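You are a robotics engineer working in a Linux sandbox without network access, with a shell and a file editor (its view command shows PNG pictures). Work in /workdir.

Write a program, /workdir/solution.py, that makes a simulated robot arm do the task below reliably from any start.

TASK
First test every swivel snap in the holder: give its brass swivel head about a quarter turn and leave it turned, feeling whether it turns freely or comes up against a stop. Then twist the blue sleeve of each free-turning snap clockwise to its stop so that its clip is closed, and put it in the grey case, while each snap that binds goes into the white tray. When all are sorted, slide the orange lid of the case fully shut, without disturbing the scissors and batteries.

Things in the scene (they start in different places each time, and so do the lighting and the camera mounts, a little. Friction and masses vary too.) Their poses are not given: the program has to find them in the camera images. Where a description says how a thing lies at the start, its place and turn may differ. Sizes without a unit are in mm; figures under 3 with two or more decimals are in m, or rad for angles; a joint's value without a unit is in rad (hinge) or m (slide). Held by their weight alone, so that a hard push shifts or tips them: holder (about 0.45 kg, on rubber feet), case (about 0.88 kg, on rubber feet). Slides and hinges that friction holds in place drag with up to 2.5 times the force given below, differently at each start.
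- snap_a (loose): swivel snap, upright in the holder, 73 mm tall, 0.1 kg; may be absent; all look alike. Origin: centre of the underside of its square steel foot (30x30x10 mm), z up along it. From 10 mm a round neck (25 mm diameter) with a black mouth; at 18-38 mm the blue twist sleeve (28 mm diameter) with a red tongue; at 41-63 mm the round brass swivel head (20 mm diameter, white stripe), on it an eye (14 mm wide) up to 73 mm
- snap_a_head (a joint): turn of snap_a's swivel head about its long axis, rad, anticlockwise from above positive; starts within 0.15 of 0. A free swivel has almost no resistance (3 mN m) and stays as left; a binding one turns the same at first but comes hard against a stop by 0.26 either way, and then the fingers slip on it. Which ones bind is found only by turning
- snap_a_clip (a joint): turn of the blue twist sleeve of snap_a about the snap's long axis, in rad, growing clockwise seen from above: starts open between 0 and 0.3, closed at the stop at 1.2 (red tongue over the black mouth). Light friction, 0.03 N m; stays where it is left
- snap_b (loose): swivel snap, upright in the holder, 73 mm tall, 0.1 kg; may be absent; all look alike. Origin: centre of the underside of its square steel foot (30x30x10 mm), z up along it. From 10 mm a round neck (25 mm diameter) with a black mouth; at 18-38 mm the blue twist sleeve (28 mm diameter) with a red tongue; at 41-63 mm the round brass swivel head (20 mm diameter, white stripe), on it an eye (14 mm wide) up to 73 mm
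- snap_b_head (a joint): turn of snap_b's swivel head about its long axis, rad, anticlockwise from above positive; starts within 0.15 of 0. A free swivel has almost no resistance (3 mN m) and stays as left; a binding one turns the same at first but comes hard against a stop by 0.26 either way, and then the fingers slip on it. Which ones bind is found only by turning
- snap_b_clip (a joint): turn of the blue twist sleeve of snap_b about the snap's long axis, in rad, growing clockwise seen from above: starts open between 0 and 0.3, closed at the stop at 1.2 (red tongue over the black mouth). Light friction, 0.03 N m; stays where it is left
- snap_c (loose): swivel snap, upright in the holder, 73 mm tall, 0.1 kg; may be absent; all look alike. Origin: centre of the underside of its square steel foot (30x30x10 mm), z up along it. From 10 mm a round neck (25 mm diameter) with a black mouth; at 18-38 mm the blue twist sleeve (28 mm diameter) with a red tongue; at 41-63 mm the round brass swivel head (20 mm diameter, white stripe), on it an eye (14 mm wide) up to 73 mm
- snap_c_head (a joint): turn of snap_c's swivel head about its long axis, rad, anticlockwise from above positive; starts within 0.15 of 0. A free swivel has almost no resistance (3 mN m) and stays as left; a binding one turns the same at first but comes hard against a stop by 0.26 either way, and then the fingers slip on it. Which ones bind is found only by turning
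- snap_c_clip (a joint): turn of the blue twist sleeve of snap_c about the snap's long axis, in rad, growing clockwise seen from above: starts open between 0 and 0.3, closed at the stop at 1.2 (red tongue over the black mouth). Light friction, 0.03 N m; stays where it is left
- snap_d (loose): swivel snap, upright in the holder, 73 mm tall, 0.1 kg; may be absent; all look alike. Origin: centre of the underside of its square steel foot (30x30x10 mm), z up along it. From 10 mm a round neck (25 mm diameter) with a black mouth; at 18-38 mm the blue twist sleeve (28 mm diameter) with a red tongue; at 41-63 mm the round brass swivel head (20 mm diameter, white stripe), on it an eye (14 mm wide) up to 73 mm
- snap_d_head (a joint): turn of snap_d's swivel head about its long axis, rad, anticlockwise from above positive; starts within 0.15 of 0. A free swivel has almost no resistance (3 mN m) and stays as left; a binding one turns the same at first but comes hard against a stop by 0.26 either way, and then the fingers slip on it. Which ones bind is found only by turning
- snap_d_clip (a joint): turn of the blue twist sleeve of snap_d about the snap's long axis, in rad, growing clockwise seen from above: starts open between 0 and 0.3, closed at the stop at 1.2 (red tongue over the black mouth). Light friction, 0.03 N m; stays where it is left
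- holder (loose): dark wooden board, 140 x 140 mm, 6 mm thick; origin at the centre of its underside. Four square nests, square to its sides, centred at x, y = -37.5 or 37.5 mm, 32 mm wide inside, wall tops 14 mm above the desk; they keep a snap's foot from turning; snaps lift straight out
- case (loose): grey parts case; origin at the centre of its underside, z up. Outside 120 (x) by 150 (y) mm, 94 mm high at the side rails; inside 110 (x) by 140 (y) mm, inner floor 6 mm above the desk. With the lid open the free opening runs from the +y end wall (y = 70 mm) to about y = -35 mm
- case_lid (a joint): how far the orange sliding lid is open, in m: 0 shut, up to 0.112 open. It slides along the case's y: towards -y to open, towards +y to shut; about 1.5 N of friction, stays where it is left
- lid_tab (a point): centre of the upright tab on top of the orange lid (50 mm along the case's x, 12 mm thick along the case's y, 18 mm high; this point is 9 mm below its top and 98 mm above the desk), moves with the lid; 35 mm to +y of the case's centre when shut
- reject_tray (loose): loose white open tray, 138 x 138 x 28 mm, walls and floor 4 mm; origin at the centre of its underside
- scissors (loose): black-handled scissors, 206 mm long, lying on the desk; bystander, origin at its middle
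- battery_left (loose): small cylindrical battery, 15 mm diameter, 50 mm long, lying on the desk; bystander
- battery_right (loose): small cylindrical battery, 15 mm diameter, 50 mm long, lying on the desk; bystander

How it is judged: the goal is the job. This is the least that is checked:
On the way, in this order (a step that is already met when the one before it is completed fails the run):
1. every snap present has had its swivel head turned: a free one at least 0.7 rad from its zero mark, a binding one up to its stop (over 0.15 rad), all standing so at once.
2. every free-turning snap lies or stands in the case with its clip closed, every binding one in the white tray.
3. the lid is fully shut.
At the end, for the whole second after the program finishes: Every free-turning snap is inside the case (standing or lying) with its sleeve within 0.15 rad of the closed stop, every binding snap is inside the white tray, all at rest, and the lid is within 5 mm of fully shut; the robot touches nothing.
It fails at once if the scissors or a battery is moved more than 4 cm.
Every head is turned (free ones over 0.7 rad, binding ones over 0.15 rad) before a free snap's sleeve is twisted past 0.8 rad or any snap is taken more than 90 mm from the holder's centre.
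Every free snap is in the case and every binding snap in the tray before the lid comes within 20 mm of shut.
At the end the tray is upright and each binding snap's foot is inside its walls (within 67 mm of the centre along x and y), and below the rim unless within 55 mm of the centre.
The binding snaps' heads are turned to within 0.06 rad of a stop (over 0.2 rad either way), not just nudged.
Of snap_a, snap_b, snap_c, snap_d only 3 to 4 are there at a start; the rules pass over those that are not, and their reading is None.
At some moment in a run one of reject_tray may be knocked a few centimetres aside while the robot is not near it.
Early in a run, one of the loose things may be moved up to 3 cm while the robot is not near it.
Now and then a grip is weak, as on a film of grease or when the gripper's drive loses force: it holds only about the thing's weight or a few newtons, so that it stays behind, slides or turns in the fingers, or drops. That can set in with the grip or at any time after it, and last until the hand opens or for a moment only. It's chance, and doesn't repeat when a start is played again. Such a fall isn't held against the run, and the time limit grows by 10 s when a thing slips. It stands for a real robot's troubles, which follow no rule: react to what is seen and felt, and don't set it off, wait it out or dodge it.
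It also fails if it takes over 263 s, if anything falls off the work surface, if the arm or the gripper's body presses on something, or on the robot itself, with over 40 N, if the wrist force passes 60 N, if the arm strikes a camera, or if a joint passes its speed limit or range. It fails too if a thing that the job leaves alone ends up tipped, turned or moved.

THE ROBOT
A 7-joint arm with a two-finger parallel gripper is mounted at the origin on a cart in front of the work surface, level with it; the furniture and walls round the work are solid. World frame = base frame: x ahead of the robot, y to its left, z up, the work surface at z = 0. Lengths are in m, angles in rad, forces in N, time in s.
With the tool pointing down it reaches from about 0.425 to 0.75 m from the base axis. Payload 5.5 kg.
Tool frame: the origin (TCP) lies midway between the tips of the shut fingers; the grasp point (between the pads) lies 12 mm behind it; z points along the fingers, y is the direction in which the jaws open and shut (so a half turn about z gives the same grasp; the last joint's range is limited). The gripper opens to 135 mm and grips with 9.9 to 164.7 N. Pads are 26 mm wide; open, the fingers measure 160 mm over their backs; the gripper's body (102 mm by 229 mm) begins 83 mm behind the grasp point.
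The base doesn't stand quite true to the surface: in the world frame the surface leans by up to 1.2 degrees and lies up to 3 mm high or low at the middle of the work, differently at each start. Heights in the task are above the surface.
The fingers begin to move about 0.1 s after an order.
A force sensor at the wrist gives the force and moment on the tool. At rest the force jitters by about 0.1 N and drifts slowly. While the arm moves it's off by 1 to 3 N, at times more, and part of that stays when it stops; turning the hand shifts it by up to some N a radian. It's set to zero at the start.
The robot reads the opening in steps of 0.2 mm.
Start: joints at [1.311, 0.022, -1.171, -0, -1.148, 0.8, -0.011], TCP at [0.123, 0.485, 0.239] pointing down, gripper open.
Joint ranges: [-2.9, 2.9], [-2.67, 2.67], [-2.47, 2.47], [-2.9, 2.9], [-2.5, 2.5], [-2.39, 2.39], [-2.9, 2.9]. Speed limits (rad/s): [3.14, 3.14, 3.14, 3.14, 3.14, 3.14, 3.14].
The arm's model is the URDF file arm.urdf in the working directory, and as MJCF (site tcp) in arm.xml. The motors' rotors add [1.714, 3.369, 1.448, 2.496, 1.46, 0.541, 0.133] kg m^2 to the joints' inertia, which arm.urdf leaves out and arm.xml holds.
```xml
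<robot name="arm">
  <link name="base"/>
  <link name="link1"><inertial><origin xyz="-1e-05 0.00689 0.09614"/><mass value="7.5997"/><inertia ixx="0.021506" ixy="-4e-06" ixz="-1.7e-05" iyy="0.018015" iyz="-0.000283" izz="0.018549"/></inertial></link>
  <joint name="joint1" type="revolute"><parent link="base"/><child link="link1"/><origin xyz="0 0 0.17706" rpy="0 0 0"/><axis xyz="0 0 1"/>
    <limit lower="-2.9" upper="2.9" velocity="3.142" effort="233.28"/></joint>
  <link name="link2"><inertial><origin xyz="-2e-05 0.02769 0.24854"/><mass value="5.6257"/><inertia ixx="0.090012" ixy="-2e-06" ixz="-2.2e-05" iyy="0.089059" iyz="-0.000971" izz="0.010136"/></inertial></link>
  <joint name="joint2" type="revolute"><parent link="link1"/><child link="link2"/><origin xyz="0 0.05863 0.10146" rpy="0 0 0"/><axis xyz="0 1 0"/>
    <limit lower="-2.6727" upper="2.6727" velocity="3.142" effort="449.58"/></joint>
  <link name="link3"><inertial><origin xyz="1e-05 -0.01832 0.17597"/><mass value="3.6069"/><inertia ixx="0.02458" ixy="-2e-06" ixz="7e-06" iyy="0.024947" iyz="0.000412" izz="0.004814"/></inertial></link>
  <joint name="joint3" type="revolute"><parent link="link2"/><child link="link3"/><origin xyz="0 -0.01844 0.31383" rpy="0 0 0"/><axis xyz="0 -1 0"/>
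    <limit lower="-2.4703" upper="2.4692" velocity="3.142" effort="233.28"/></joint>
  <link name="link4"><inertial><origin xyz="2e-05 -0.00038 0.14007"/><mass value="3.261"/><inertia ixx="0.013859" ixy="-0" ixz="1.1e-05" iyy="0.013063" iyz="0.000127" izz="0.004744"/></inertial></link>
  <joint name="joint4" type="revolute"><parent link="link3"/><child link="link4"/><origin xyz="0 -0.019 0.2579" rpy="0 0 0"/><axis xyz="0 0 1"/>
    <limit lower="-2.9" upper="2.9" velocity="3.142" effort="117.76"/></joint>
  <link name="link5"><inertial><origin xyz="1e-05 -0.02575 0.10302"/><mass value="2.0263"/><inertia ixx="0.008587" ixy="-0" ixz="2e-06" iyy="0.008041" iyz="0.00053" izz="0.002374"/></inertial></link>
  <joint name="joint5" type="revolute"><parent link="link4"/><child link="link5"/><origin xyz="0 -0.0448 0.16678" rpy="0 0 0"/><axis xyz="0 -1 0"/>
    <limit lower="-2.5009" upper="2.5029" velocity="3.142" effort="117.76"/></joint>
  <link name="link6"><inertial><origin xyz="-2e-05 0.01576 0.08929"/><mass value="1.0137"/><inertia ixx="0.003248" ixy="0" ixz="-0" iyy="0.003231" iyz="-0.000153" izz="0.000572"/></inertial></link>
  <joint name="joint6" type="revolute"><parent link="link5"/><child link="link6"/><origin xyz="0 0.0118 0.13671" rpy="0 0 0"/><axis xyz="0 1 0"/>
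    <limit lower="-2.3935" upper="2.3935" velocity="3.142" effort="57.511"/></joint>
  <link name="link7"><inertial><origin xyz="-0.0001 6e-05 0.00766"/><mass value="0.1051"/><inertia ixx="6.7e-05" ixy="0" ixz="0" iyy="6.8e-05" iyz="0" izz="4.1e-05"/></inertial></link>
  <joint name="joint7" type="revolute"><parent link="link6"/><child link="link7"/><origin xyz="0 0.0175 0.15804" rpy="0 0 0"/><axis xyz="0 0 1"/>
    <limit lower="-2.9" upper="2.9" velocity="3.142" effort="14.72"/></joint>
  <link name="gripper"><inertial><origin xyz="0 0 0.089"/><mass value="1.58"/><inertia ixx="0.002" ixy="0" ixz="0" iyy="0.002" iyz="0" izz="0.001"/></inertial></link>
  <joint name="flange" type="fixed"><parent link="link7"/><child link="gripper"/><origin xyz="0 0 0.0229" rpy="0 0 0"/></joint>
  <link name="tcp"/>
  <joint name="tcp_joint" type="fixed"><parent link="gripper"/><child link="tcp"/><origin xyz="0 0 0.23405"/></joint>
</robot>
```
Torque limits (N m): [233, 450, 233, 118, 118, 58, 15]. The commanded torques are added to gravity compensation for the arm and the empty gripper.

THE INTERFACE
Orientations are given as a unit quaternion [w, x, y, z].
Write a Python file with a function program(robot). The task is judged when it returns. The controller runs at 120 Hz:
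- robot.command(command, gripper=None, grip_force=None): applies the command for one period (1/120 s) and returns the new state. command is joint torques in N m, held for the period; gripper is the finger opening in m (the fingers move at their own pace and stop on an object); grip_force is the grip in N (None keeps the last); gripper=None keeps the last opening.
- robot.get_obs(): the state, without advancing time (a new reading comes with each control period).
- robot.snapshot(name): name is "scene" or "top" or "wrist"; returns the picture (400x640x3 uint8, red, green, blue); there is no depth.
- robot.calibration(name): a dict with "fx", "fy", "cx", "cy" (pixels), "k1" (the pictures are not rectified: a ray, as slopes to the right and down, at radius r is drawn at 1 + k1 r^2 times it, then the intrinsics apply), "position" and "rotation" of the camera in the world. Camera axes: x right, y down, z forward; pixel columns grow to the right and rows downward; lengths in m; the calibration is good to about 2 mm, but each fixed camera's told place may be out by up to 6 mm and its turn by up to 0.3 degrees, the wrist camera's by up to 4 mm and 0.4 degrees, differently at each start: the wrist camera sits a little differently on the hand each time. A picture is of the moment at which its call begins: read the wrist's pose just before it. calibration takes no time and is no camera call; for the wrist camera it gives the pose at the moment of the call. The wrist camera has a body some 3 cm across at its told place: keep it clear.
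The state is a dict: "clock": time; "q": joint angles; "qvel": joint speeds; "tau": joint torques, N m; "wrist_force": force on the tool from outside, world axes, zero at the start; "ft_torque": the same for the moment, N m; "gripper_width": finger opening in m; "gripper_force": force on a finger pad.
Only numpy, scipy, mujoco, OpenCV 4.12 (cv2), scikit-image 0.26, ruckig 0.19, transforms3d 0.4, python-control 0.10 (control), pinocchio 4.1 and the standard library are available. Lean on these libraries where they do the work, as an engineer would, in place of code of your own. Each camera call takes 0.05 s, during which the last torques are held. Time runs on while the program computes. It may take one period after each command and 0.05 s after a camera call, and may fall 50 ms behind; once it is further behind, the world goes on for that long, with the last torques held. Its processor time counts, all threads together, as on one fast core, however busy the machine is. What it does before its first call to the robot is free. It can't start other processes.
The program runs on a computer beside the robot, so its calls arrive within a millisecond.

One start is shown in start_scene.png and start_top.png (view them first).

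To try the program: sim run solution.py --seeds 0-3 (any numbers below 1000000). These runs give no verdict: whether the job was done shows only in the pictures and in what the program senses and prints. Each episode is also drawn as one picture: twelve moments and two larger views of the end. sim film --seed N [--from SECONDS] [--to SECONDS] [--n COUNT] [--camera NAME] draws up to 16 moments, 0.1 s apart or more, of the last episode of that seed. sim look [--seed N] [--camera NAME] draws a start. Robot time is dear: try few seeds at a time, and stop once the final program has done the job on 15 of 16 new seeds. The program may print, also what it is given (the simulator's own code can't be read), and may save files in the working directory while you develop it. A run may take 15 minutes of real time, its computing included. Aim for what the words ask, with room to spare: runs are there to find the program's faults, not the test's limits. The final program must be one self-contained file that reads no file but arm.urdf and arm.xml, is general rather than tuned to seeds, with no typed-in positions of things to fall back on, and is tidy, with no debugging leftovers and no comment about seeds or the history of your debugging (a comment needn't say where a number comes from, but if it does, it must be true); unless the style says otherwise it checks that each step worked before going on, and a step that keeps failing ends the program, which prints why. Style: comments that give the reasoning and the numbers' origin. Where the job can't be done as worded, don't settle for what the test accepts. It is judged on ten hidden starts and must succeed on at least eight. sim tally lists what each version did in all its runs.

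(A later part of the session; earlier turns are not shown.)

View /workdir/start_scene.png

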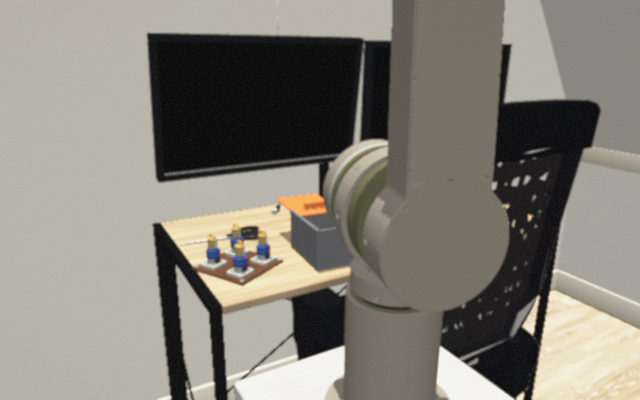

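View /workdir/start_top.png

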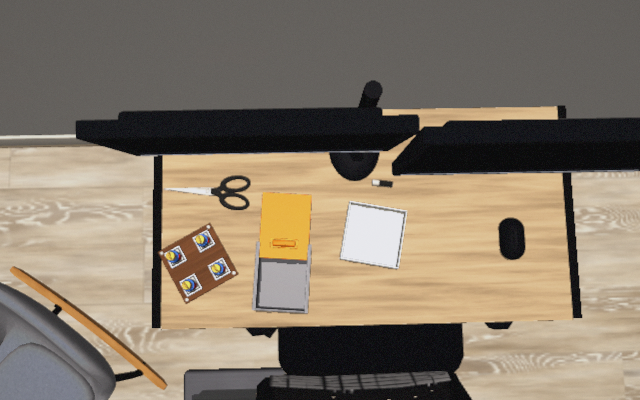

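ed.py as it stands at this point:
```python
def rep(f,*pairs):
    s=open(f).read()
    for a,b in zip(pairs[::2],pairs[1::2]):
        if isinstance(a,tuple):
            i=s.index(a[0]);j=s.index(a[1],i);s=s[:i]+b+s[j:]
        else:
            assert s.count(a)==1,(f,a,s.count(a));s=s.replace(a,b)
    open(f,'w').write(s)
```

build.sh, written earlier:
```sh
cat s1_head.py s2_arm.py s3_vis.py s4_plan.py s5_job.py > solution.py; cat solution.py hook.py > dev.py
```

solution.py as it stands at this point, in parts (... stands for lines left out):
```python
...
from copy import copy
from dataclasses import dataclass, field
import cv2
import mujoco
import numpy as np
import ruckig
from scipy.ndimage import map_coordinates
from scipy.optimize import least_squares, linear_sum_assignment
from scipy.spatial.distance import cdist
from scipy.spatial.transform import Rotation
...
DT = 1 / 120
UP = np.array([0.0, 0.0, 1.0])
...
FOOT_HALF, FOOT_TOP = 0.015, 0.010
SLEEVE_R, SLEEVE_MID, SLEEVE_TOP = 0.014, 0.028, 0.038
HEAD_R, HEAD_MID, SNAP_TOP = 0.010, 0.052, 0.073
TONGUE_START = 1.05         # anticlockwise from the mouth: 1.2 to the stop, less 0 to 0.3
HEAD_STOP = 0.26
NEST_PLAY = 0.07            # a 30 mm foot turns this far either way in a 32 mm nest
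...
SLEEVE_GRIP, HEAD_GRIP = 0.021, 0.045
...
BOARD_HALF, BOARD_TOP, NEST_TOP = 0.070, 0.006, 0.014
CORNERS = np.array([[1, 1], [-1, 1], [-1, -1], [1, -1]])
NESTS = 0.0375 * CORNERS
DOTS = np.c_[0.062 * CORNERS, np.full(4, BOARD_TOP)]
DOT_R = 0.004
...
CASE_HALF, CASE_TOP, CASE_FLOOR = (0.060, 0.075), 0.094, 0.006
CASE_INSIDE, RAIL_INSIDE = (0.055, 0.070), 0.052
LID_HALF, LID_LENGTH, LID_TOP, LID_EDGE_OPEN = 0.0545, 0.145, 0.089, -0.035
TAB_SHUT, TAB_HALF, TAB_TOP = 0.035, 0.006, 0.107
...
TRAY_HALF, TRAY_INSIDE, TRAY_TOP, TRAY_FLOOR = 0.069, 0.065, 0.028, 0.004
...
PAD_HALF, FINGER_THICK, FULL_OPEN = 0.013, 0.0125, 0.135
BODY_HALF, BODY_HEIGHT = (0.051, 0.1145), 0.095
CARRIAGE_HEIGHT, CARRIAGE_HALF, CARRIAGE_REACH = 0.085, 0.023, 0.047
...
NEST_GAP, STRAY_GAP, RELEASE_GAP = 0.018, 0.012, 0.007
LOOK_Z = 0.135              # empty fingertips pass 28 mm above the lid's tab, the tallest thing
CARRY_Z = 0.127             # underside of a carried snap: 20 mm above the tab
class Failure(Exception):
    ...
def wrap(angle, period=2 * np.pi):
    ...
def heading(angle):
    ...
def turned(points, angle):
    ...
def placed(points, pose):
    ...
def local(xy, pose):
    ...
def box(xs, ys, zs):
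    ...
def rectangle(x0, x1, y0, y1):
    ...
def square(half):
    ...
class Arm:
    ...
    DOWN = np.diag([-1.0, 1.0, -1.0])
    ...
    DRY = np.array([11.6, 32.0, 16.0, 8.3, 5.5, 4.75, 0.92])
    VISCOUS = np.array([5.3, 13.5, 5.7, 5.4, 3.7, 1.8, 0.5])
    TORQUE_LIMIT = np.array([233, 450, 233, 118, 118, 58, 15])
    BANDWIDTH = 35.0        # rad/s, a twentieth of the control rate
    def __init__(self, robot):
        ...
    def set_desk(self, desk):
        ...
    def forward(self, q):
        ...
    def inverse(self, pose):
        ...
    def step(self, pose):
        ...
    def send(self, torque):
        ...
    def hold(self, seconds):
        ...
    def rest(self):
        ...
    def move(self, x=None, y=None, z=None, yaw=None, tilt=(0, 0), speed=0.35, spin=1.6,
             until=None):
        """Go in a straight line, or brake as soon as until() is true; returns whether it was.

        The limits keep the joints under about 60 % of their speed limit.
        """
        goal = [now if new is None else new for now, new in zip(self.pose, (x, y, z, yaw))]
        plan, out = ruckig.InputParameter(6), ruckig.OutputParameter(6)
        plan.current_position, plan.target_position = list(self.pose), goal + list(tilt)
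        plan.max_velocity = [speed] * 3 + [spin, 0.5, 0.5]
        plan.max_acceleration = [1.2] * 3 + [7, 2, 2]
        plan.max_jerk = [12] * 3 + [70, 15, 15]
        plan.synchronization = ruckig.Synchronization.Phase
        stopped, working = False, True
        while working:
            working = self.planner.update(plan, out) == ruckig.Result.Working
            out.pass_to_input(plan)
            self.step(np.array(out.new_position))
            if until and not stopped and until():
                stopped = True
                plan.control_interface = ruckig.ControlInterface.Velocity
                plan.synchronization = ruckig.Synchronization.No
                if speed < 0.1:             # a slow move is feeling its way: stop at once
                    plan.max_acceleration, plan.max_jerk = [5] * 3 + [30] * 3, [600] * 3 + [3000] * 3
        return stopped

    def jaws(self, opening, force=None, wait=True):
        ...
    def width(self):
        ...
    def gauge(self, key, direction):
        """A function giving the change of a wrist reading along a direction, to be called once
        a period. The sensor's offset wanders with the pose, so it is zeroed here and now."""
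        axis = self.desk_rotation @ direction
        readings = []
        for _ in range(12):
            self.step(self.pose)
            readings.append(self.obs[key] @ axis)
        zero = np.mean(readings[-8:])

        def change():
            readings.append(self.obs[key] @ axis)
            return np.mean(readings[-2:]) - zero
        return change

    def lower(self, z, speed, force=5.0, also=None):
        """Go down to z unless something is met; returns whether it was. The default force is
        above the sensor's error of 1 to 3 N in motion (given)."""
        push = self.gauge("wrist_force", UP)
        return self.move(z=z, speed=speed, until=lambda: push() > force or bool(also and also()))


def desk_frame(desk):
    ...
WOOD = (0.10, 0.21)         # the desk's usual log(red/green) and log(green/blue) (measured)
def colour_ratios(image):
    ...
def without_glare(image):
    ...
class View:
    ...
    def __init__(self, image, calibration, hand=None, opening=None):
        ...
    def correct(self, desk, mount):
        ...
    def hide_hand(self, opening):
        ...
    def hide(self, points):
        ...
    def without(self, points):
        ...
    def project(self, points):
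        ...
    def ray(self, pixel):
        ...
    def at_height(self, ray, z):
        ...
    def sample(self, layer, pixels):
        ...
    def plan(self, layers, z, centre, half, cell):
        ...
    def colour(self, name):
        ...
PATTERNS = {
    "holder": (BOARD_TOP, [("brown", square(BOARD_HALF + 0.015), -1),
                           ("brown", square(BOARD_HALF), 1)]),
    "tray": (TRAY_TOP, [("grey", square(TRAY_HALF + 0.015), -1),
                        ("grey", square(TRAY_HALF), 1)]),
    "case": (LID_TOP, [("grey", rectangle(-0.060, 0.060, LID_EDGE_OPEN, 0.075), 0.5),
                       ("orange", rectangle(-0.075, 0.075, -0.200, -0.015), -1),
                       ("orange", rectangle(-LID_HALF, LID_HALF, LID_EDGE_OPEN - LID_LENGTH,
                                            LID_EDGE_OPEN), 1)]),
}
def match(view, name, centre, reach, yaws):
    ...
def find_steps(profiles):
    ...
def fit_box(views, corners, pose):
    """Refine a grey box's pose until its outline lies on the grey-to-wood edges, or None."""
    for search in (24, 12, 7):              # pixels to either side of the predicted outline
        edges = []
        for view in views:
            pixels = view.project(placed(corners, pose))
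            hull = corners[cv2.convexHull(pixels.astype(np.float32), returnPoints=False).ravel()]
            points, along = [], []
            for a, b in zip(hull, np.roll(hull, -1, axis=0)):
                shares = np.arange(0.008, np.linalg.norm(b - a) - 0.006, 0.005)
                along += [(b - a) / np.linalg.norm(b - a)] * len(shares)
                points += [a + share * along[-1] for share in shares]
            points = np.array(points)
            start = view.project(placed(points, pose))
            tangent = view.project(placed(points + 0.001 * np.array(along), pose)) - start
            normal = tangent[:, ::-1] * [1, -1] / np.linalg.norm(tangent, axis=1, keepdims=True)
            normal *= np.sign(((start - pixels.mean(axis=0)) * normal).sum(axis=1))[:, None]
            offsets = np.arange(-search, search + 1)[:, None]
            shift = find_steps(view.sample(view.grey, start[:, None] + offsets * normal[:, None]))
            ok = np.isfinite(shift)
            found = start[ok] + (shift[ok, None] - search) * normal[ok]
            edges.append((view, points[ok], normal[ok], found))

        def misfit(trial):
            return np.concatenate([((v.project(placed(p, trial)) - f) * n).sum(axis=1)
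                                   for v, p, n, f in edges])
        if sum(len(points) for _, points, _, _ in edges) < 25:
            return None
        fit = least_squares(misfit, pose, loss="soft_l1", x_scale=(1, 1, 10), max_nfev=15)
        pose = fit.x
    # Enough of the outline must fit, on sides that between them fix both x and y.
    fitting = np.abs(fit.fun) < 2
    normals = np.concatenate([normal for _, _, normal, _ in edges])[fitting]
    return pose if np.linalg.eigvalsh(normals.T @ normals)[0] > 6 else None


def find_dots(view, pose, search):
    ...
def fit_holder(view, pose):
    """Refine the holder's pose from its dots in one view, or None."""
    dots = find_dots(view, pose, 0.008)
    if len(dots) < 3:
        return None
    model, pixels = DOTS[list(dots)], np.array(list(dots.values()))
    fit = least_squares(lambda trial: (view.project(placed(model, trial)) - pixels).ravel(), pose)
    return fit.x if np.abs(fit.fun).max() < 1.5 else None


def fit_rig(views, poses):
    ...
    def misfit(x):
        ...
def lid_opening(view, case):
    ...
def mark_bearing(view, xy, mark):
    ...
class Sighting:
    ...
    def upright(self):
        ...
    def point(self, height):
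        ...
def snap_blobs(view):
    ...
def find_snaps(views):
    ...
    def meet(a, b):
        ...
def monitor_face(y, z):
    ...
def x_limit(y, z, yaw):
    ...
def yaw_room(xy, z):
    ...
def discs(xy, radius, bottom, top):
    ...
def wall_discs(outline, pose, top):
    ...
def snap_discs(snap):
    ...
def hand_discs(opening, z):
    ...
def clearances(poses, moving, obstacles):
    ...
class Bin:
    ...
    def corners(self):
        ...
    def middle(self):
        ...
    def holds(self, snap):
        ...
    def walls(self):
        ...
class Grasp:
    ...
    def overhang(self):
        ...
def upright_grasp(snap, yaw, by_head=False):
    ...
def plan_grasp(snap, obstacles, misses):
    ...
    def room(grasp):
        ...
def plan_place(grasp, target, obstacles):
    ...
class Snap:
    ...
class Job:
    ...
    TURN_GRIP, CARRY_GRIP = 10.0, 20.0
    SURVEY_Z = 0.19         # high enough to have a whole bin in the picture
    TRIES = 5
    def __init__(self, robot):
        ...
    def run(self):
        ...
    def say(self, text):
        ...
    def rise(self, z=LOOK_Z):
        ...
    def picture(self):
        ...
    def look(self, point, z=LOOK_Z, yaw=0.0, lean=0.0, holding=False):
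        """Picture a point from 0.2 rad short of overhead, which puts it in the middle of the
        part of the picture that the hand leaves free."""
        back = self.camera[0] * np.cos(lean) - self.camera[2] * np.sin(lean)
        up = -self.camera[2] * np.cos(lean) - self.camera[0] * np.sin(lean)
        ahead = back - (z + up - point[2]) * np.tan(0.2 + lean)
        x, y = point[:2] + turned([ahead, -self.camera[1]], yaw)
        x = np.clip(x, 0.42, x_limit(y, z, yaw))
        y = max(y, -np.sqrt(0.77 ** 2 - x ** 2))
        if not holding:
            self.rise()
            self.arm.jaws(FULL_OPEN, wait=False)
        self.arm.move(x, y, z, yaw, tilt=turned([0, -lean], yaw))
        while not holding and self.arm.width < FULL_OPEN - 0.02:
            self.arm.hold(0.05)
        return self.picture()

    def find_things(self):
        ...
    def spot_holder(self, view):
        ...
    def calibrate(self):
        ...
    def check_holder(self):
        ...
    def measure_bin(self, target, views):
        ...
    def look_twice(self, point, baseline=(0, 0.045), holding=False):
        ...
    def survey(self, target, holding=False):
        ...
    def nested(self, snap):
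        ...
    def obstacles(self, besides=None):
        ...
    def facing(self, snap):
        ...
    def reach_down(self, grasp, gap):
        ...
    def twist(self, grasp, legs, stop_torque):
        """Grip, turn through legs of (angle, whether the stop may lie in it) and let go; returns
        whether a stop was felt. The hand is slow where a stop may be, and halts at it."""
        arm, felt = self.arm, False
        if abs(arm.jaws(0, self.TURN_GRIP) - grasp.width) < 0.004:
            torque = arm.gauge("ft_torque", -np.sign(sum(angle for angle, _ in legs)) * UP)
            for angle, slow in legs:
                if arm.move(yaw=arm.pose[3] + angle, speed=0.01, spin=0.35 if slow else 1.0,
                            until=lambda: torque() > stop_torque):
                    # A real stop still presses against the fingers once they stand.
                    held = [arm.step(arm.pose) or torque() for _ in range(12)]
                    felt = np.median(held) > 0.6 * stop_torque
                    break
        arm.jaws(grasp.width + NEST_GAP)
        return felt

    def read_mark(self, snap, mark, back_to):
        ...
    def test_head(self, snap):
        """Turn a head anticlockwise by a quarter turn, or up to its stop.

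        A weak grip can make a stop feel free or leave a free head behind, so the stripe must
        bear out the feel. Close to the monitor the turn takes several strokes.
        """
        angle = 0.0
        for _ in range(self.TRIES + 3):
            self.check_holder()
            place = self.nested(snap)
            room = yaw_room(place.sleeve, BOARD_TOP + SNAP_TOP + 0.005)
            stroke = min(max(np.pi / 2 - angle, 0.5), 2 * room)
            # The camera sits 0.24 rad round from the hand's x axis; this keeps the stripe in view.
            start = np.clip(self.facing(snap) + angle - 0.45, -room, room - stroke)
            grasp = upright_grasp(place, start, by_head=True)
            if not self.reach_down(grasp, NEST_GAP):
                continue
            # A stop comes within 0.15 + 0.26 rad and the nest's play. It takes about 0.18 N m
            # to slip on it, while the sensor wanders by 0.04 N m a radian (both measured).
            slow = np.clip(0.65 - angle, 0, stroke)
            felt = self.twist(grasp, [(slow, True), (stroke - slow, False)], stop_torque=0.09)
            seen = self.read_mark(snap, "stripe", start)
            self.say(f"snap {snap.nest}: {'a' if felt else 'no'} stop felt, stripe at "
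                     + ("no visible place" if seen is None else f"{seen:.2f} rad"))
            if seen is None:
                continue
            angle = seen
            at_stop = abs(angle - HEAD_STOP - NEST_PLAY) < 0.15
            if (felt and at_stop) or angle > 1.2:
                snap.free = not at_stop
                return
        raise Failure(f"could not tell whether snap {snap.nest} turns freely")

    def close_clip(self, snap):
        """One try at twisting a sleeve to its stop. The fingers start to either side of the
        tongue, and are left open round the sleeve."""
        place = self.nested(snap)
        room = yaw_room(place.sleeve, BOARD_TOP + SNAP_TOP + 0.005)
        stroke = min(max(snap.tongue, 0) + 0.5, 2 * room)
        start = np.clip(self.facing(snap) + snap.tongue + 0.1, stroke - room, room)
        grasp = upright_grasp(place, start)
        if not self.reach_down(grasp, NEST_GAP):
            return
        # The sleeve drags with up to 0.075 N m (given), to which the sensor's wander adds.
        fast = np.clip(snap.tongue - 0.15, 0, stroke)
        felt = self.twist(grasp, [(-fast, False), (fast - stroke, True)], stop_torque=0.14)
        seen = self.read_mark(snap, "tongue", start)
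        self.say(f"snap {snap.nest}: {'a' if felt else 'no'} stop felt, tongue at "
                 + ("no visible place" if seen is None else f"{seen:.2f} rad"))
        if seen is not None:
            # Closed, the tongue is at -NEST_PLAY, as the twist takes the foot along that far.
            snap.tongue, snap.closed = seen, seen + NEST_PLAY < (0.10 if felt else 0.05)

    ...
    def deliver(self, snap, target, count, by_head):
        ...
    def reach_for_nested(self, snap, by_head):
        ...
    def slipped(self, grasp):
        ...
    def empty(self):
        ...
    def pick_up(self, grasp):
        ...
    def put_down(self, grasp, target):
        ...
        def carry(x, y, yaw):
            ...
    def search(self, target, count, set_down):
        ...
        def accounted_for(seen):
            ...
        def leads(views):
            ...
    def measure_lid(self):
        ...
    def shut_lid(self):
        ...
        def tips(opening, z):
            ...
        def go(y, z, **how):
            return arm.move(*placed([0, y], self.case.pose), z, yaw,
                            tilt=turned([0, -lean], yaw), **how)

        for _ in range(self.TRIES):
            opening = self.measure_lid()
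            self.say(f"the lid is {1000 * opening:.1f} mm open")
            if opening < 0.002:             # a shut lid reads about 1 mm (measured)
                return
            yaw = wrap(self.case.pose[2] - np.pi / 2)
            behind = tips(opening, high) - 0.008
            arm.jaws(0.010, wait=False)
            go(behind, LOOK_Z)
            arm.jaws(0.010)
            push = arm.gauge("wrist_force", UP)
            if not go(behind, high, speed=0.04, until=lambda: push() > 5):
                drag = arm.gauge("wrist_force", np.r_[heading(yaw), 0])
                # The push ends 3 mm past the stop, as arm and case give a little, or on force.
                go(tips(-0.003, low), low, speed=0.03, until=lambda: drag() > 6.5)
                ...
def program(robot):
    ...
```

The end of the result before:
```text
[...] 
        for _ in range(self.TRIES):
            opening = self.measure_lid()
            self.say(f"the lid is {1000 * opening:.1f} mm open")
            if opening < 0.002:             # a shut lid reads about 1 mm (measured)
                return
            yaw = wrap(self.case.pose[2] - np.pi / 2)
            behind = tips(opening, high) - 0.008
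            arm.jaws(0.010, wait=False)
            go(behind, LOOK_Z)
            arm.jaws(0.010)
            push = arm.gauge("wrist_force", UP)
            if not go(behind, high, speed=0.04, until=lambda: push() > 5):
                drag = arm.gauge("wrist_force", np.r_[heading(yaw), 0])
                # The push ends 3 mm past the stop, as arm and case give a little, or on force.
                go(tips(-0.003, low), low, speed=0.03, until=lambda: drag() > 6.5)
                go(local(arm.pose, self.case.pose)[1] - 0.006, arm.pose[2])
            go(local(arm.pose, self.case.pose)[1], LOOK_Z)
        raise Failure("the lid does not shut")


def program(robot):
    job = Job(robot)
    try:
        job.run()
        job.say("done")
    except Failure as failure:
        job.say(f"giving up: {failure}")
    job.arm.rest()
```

```bash
cd /workdir; python3 - <<'E'
from ed import rep
rep('s2_arm.py',
"             until=None):","             until=None, by_feel=False):",
"returns whether it was.\n\n        The limits keep","returns whether it was.\n\n        A move by_feel is slow and may end in contact, so it brakes within a period or two.\n        The limits keep",
("                if speed < 0.1:","        return stopped"),'''                if by_feel:
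                    plan.max_acceleration = [5] * 3 + [30] * 3
                    plan.max_jerk = [600] * 3 + [3000] * 3
''',
"        return self.move(z=z, speed=speed, until=lambda: push() > force or bool(also and also()))","        return self.move(z=z, speed=speed, by_feel=True, until=lambda: push() > force or also())",
"force=5.0, also=None):","force=5.0, also=lambda: False):",
'''"""Go down to z unless something is met; returns whether it was. The default force is
        above''','''"""Go down to z unless something is met, or also() is true; returns whether it stopped
        short. The default force is above''')
s=open('s2_arm.py').read().replace("short. The default force is above the sensor's error of 1 to 3 N in motion (given).","short. The default force is above the sensor's error in motion, 1 to 3 N (given).");open('s2_arm.py','w').write(s)
rep('s5_job.py',
'''        while not holding and self.arm.width < FULL_OPEN - 0.02:
            self.arm.hold(0.05)
''','''        if not holding and self.arm.width < FULL_OPEN - 0.02:
            self.arm.jaws(FULL_OPEN)        # out of the picture's middle
''',
"speed=0.01, spin=0.35 if slow else 1.0,","spin=0.35 if slow else 1.0, by_feel=True,",
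"                    held = [arm.step(arm.pose) or torque() for _ in range(12)]\n","""                    held = []
                    for _ in range(12):
                        arm.step(arm.pose)
                        held.append(torque())
""",
"speed=0.04, until","speed=0.04, by_feel=True, until","speed=0.03, until","speed=0.03, by_feel=True, until",
'''                    return None
            else:
                views = self.look_twice''','''                    return None
                if target is self.case:     # lest the snaps in a knocked tray pass for strays
                    self.survey(self.tray)
            else:
                views = self.look_twice''',
"            at_stop = abs(angle","            # The stripe reads to about 0.05 rad (measured); 1.2 is well past the 0.7 asked for.\n            at_stop = abs(angle",
"            # Closed, the tongue is at -NEST_PLAY, as the twist takes the foot along that far.\n","            # Closed, the tongue is at -NEST_PLAY, as the twist takes the foot along that far.\n            # 0.15 rad are allowed; where no stop was felt the picture must be all the surer.\n")
E
sh build.sh; awk 'length>100' solution.py; cat > fault.py <<'E'

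# ---- dev: let go during chosen twists and lifts, pull the monitor limit in, carry free snaps by the head
def _loose(job,grasp,moved,n):
    a=job.arm;send=a.send;st=[0];p0=a.pose.copy()
    def s(t):
        if st[0]==0 and np.abs(a.pose-p0)[2:4].max()>moved and a.opening==0: st[0]=1;print('   LOOSE',a.obs['clock'])
        if 0<st[0]<=n and a.opening<=grasp.width+.0021: st[0]+=1;a.opening=grasp.width+.002 if st[0]<=n else 0
        send(t)
    a.send=s
_tw,_pu,_dl=Job.twist,Job.pick_up,Job.deliver;_c=[0,0]
def tw(self,g,legs,stop_torque):
    _c[0]+=1
    if _c[0] in (1,3) or (g.width>.025 and not hasattr(self,'_s')):
        if g.width>.025:self._s=1
        _loose(self,g,.02,600)
    r=_tw(self,g,legs,stop_torque);self.arm.__dict__.pop('send',None);return r
def pu(self,g):
    _c[1]+=1
    if _c[1]==1:
        a=self.arm;j=a.jaws;gg=a.gauge
        def gauge(*k): f=gg(*k);a.opening=g.width+.002;a.hold(.15);_loose(self,g,.0001,22);a.opening=0;del a.gauge;return f
        a.gauge=gauge
    r=_pu(self,g);self.arm.__dict__.pop('send',None);return r
Job.twist,Job.pick_up=tw,pu
Job.deliver=lambda self,s,t,c,by_head:_dl(self,s,t,c,s.free)
_mf=monitor_face
def monitor_face(y,z): return _mf(y,z)-np.where(np.asarray(y)>-.1,.035,0)
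E
cat dev.py fault.py > dv2.py; time sim run dv2.py --seeds 14,23
```

```text
seed 14: ran (175.44 s, 0.98 s of it while the program computed)
  peaks (forces smoothed over 0.04 s; joint_speed as a share of its limit): {'wrist_N': 10.76, 'joint_speed': 0.59}
  printed:
       7.3 s  snaps in nests [0, 1, 2, 3]
       LOOSE 11.025
      13.2 s  snap 0: no stop felt, stripe at -0.05 rad
      20.2 s  snap 0: a stop felt, stripe at 0.32 rad
       LOOSE 25.4417
      29.2 s  snap 1: no stop felt, stripe at 0.25 rad
      37.3 s  snap 1: no stop felt, stripe at 1.35 rad
      44.2 s  snap 2: a stop felt, stripe at 0.36 rad
      52.1 s  snap 3: no stop felt, stripe at 0.98 rad
      58.6 s  snap 3: no stop felt, stripe at 1.59 rad
       LOOSE 72.1333
      72.7 s  the snap slid or caught while being lifted
      81.4 s  snap 0 is still in its nest
      96.4 s  snap 0 is in the tray
     113.3 s  snap 2 is in the tray
       LOOSE 119.5833
     123.3 s  snap 1: no stop felt, tongue at 0.93 rad
     132.1 s  snap 1: a stop felt, tongue at -0.04 rad
     141.9 s  snap 1 is in the case
     149.4 s  snap 3: no stop felt, tongue at 0.02 rad
     156.2 s  snap 3: a stop felt, tongue at -0.03 rad
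     165.3 s  snap 3 is in the case
     166.1 s  the lid is 107.2 mm open
     174.0 s  the lid is 0.4 mm open
     174.0 s  done
    holder [ 0.5505 -0.0249 -0.2981] case [ 0.4645 -0.2992  1.4624] tray [ 0.4846 -0.5569 -0.771 ] desk [-0.0058 -0.0087 -0.006 ] mount [ 0.0013 -0.0015  0.0003 -0.0009  0.0025  0.0049] fr [1.05 1.04 1.08 1.04 1.32 1.02 1.04]
    d/run_021818.pkl
seed 23: ran (148.06 s, 1.02 s of it while the program computed)
  peaks (forces smoothed over 0.04 s; joint_speed as a share of its limit): {'wrist_N': 10.36, 'joint_speed': 0.58}
  printed:
       7.2 s  snaps in nests [0, 2, 3]
       LOOSE 11.2167
      14.4 s  snap 0: no stop felt, stripe at 0.18 rad
      22.4 s  snap 0: no stop felt, stripe at 1.26 rad
       LOOSE 27.6083
      31.3 s  snap 2: no stop felt, stripe at 0.18 rad
      38.5 s  snap 2: a stop felt, stripe at 0.30 rad
      46.2 s  snap 3: no stop felt, stripe at 0.94 rad
      52.8 s  snap 3: no stop felt, stripe at 1.51 rad
       LOOSE 65.9417
      66.5 s  the snap slid or caught while being lifted
      74.0 s  snap 2 is still in its nest
      88.5 s  snap 2 is in the tray
       LOOSE 93.7
      97.4 s  snap 0: no stop felt, tongue at 1.04 rad
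     105.4 s  snap 0: no stop felt, tongue at -0.03 rad
     114.6 s  snap 0 is in the case
     121.3 s  snap 3: no stop felt, tongue at 0.24 rad
     128.7 s  snap 3: a stop felt, tongue at -0.07 rad
     137.6 s  snap 3 is in the case
     138.5 s  the lid is 109.4 mm open
     146.5 s  the lid is 0.7 mm open
     146.5 s  done
    holder [ 0.5389 -0.0044  0.0964] case [ 0.4588 -0.1706  1.6092] tray [ 0.4185 -0.3655  0.3848] desk [-0.0099 -0.0052 -0.0015] mount [-0.0005  0.0003  0.0023  0.0051 -0.0036 -0.0032] fr [1.04 1.01 1.08 1.04 1.41 1.01 1.05]
    d/run_022366.pkl
seed 14 drawn, picture: /workdir/pics/film_23_14.png
seed 23 drawn, picture: /workdir/pics/film_23_23.png
2 run

real	11m11.585s
user	0m0.044s
sys	0m0.019s
```

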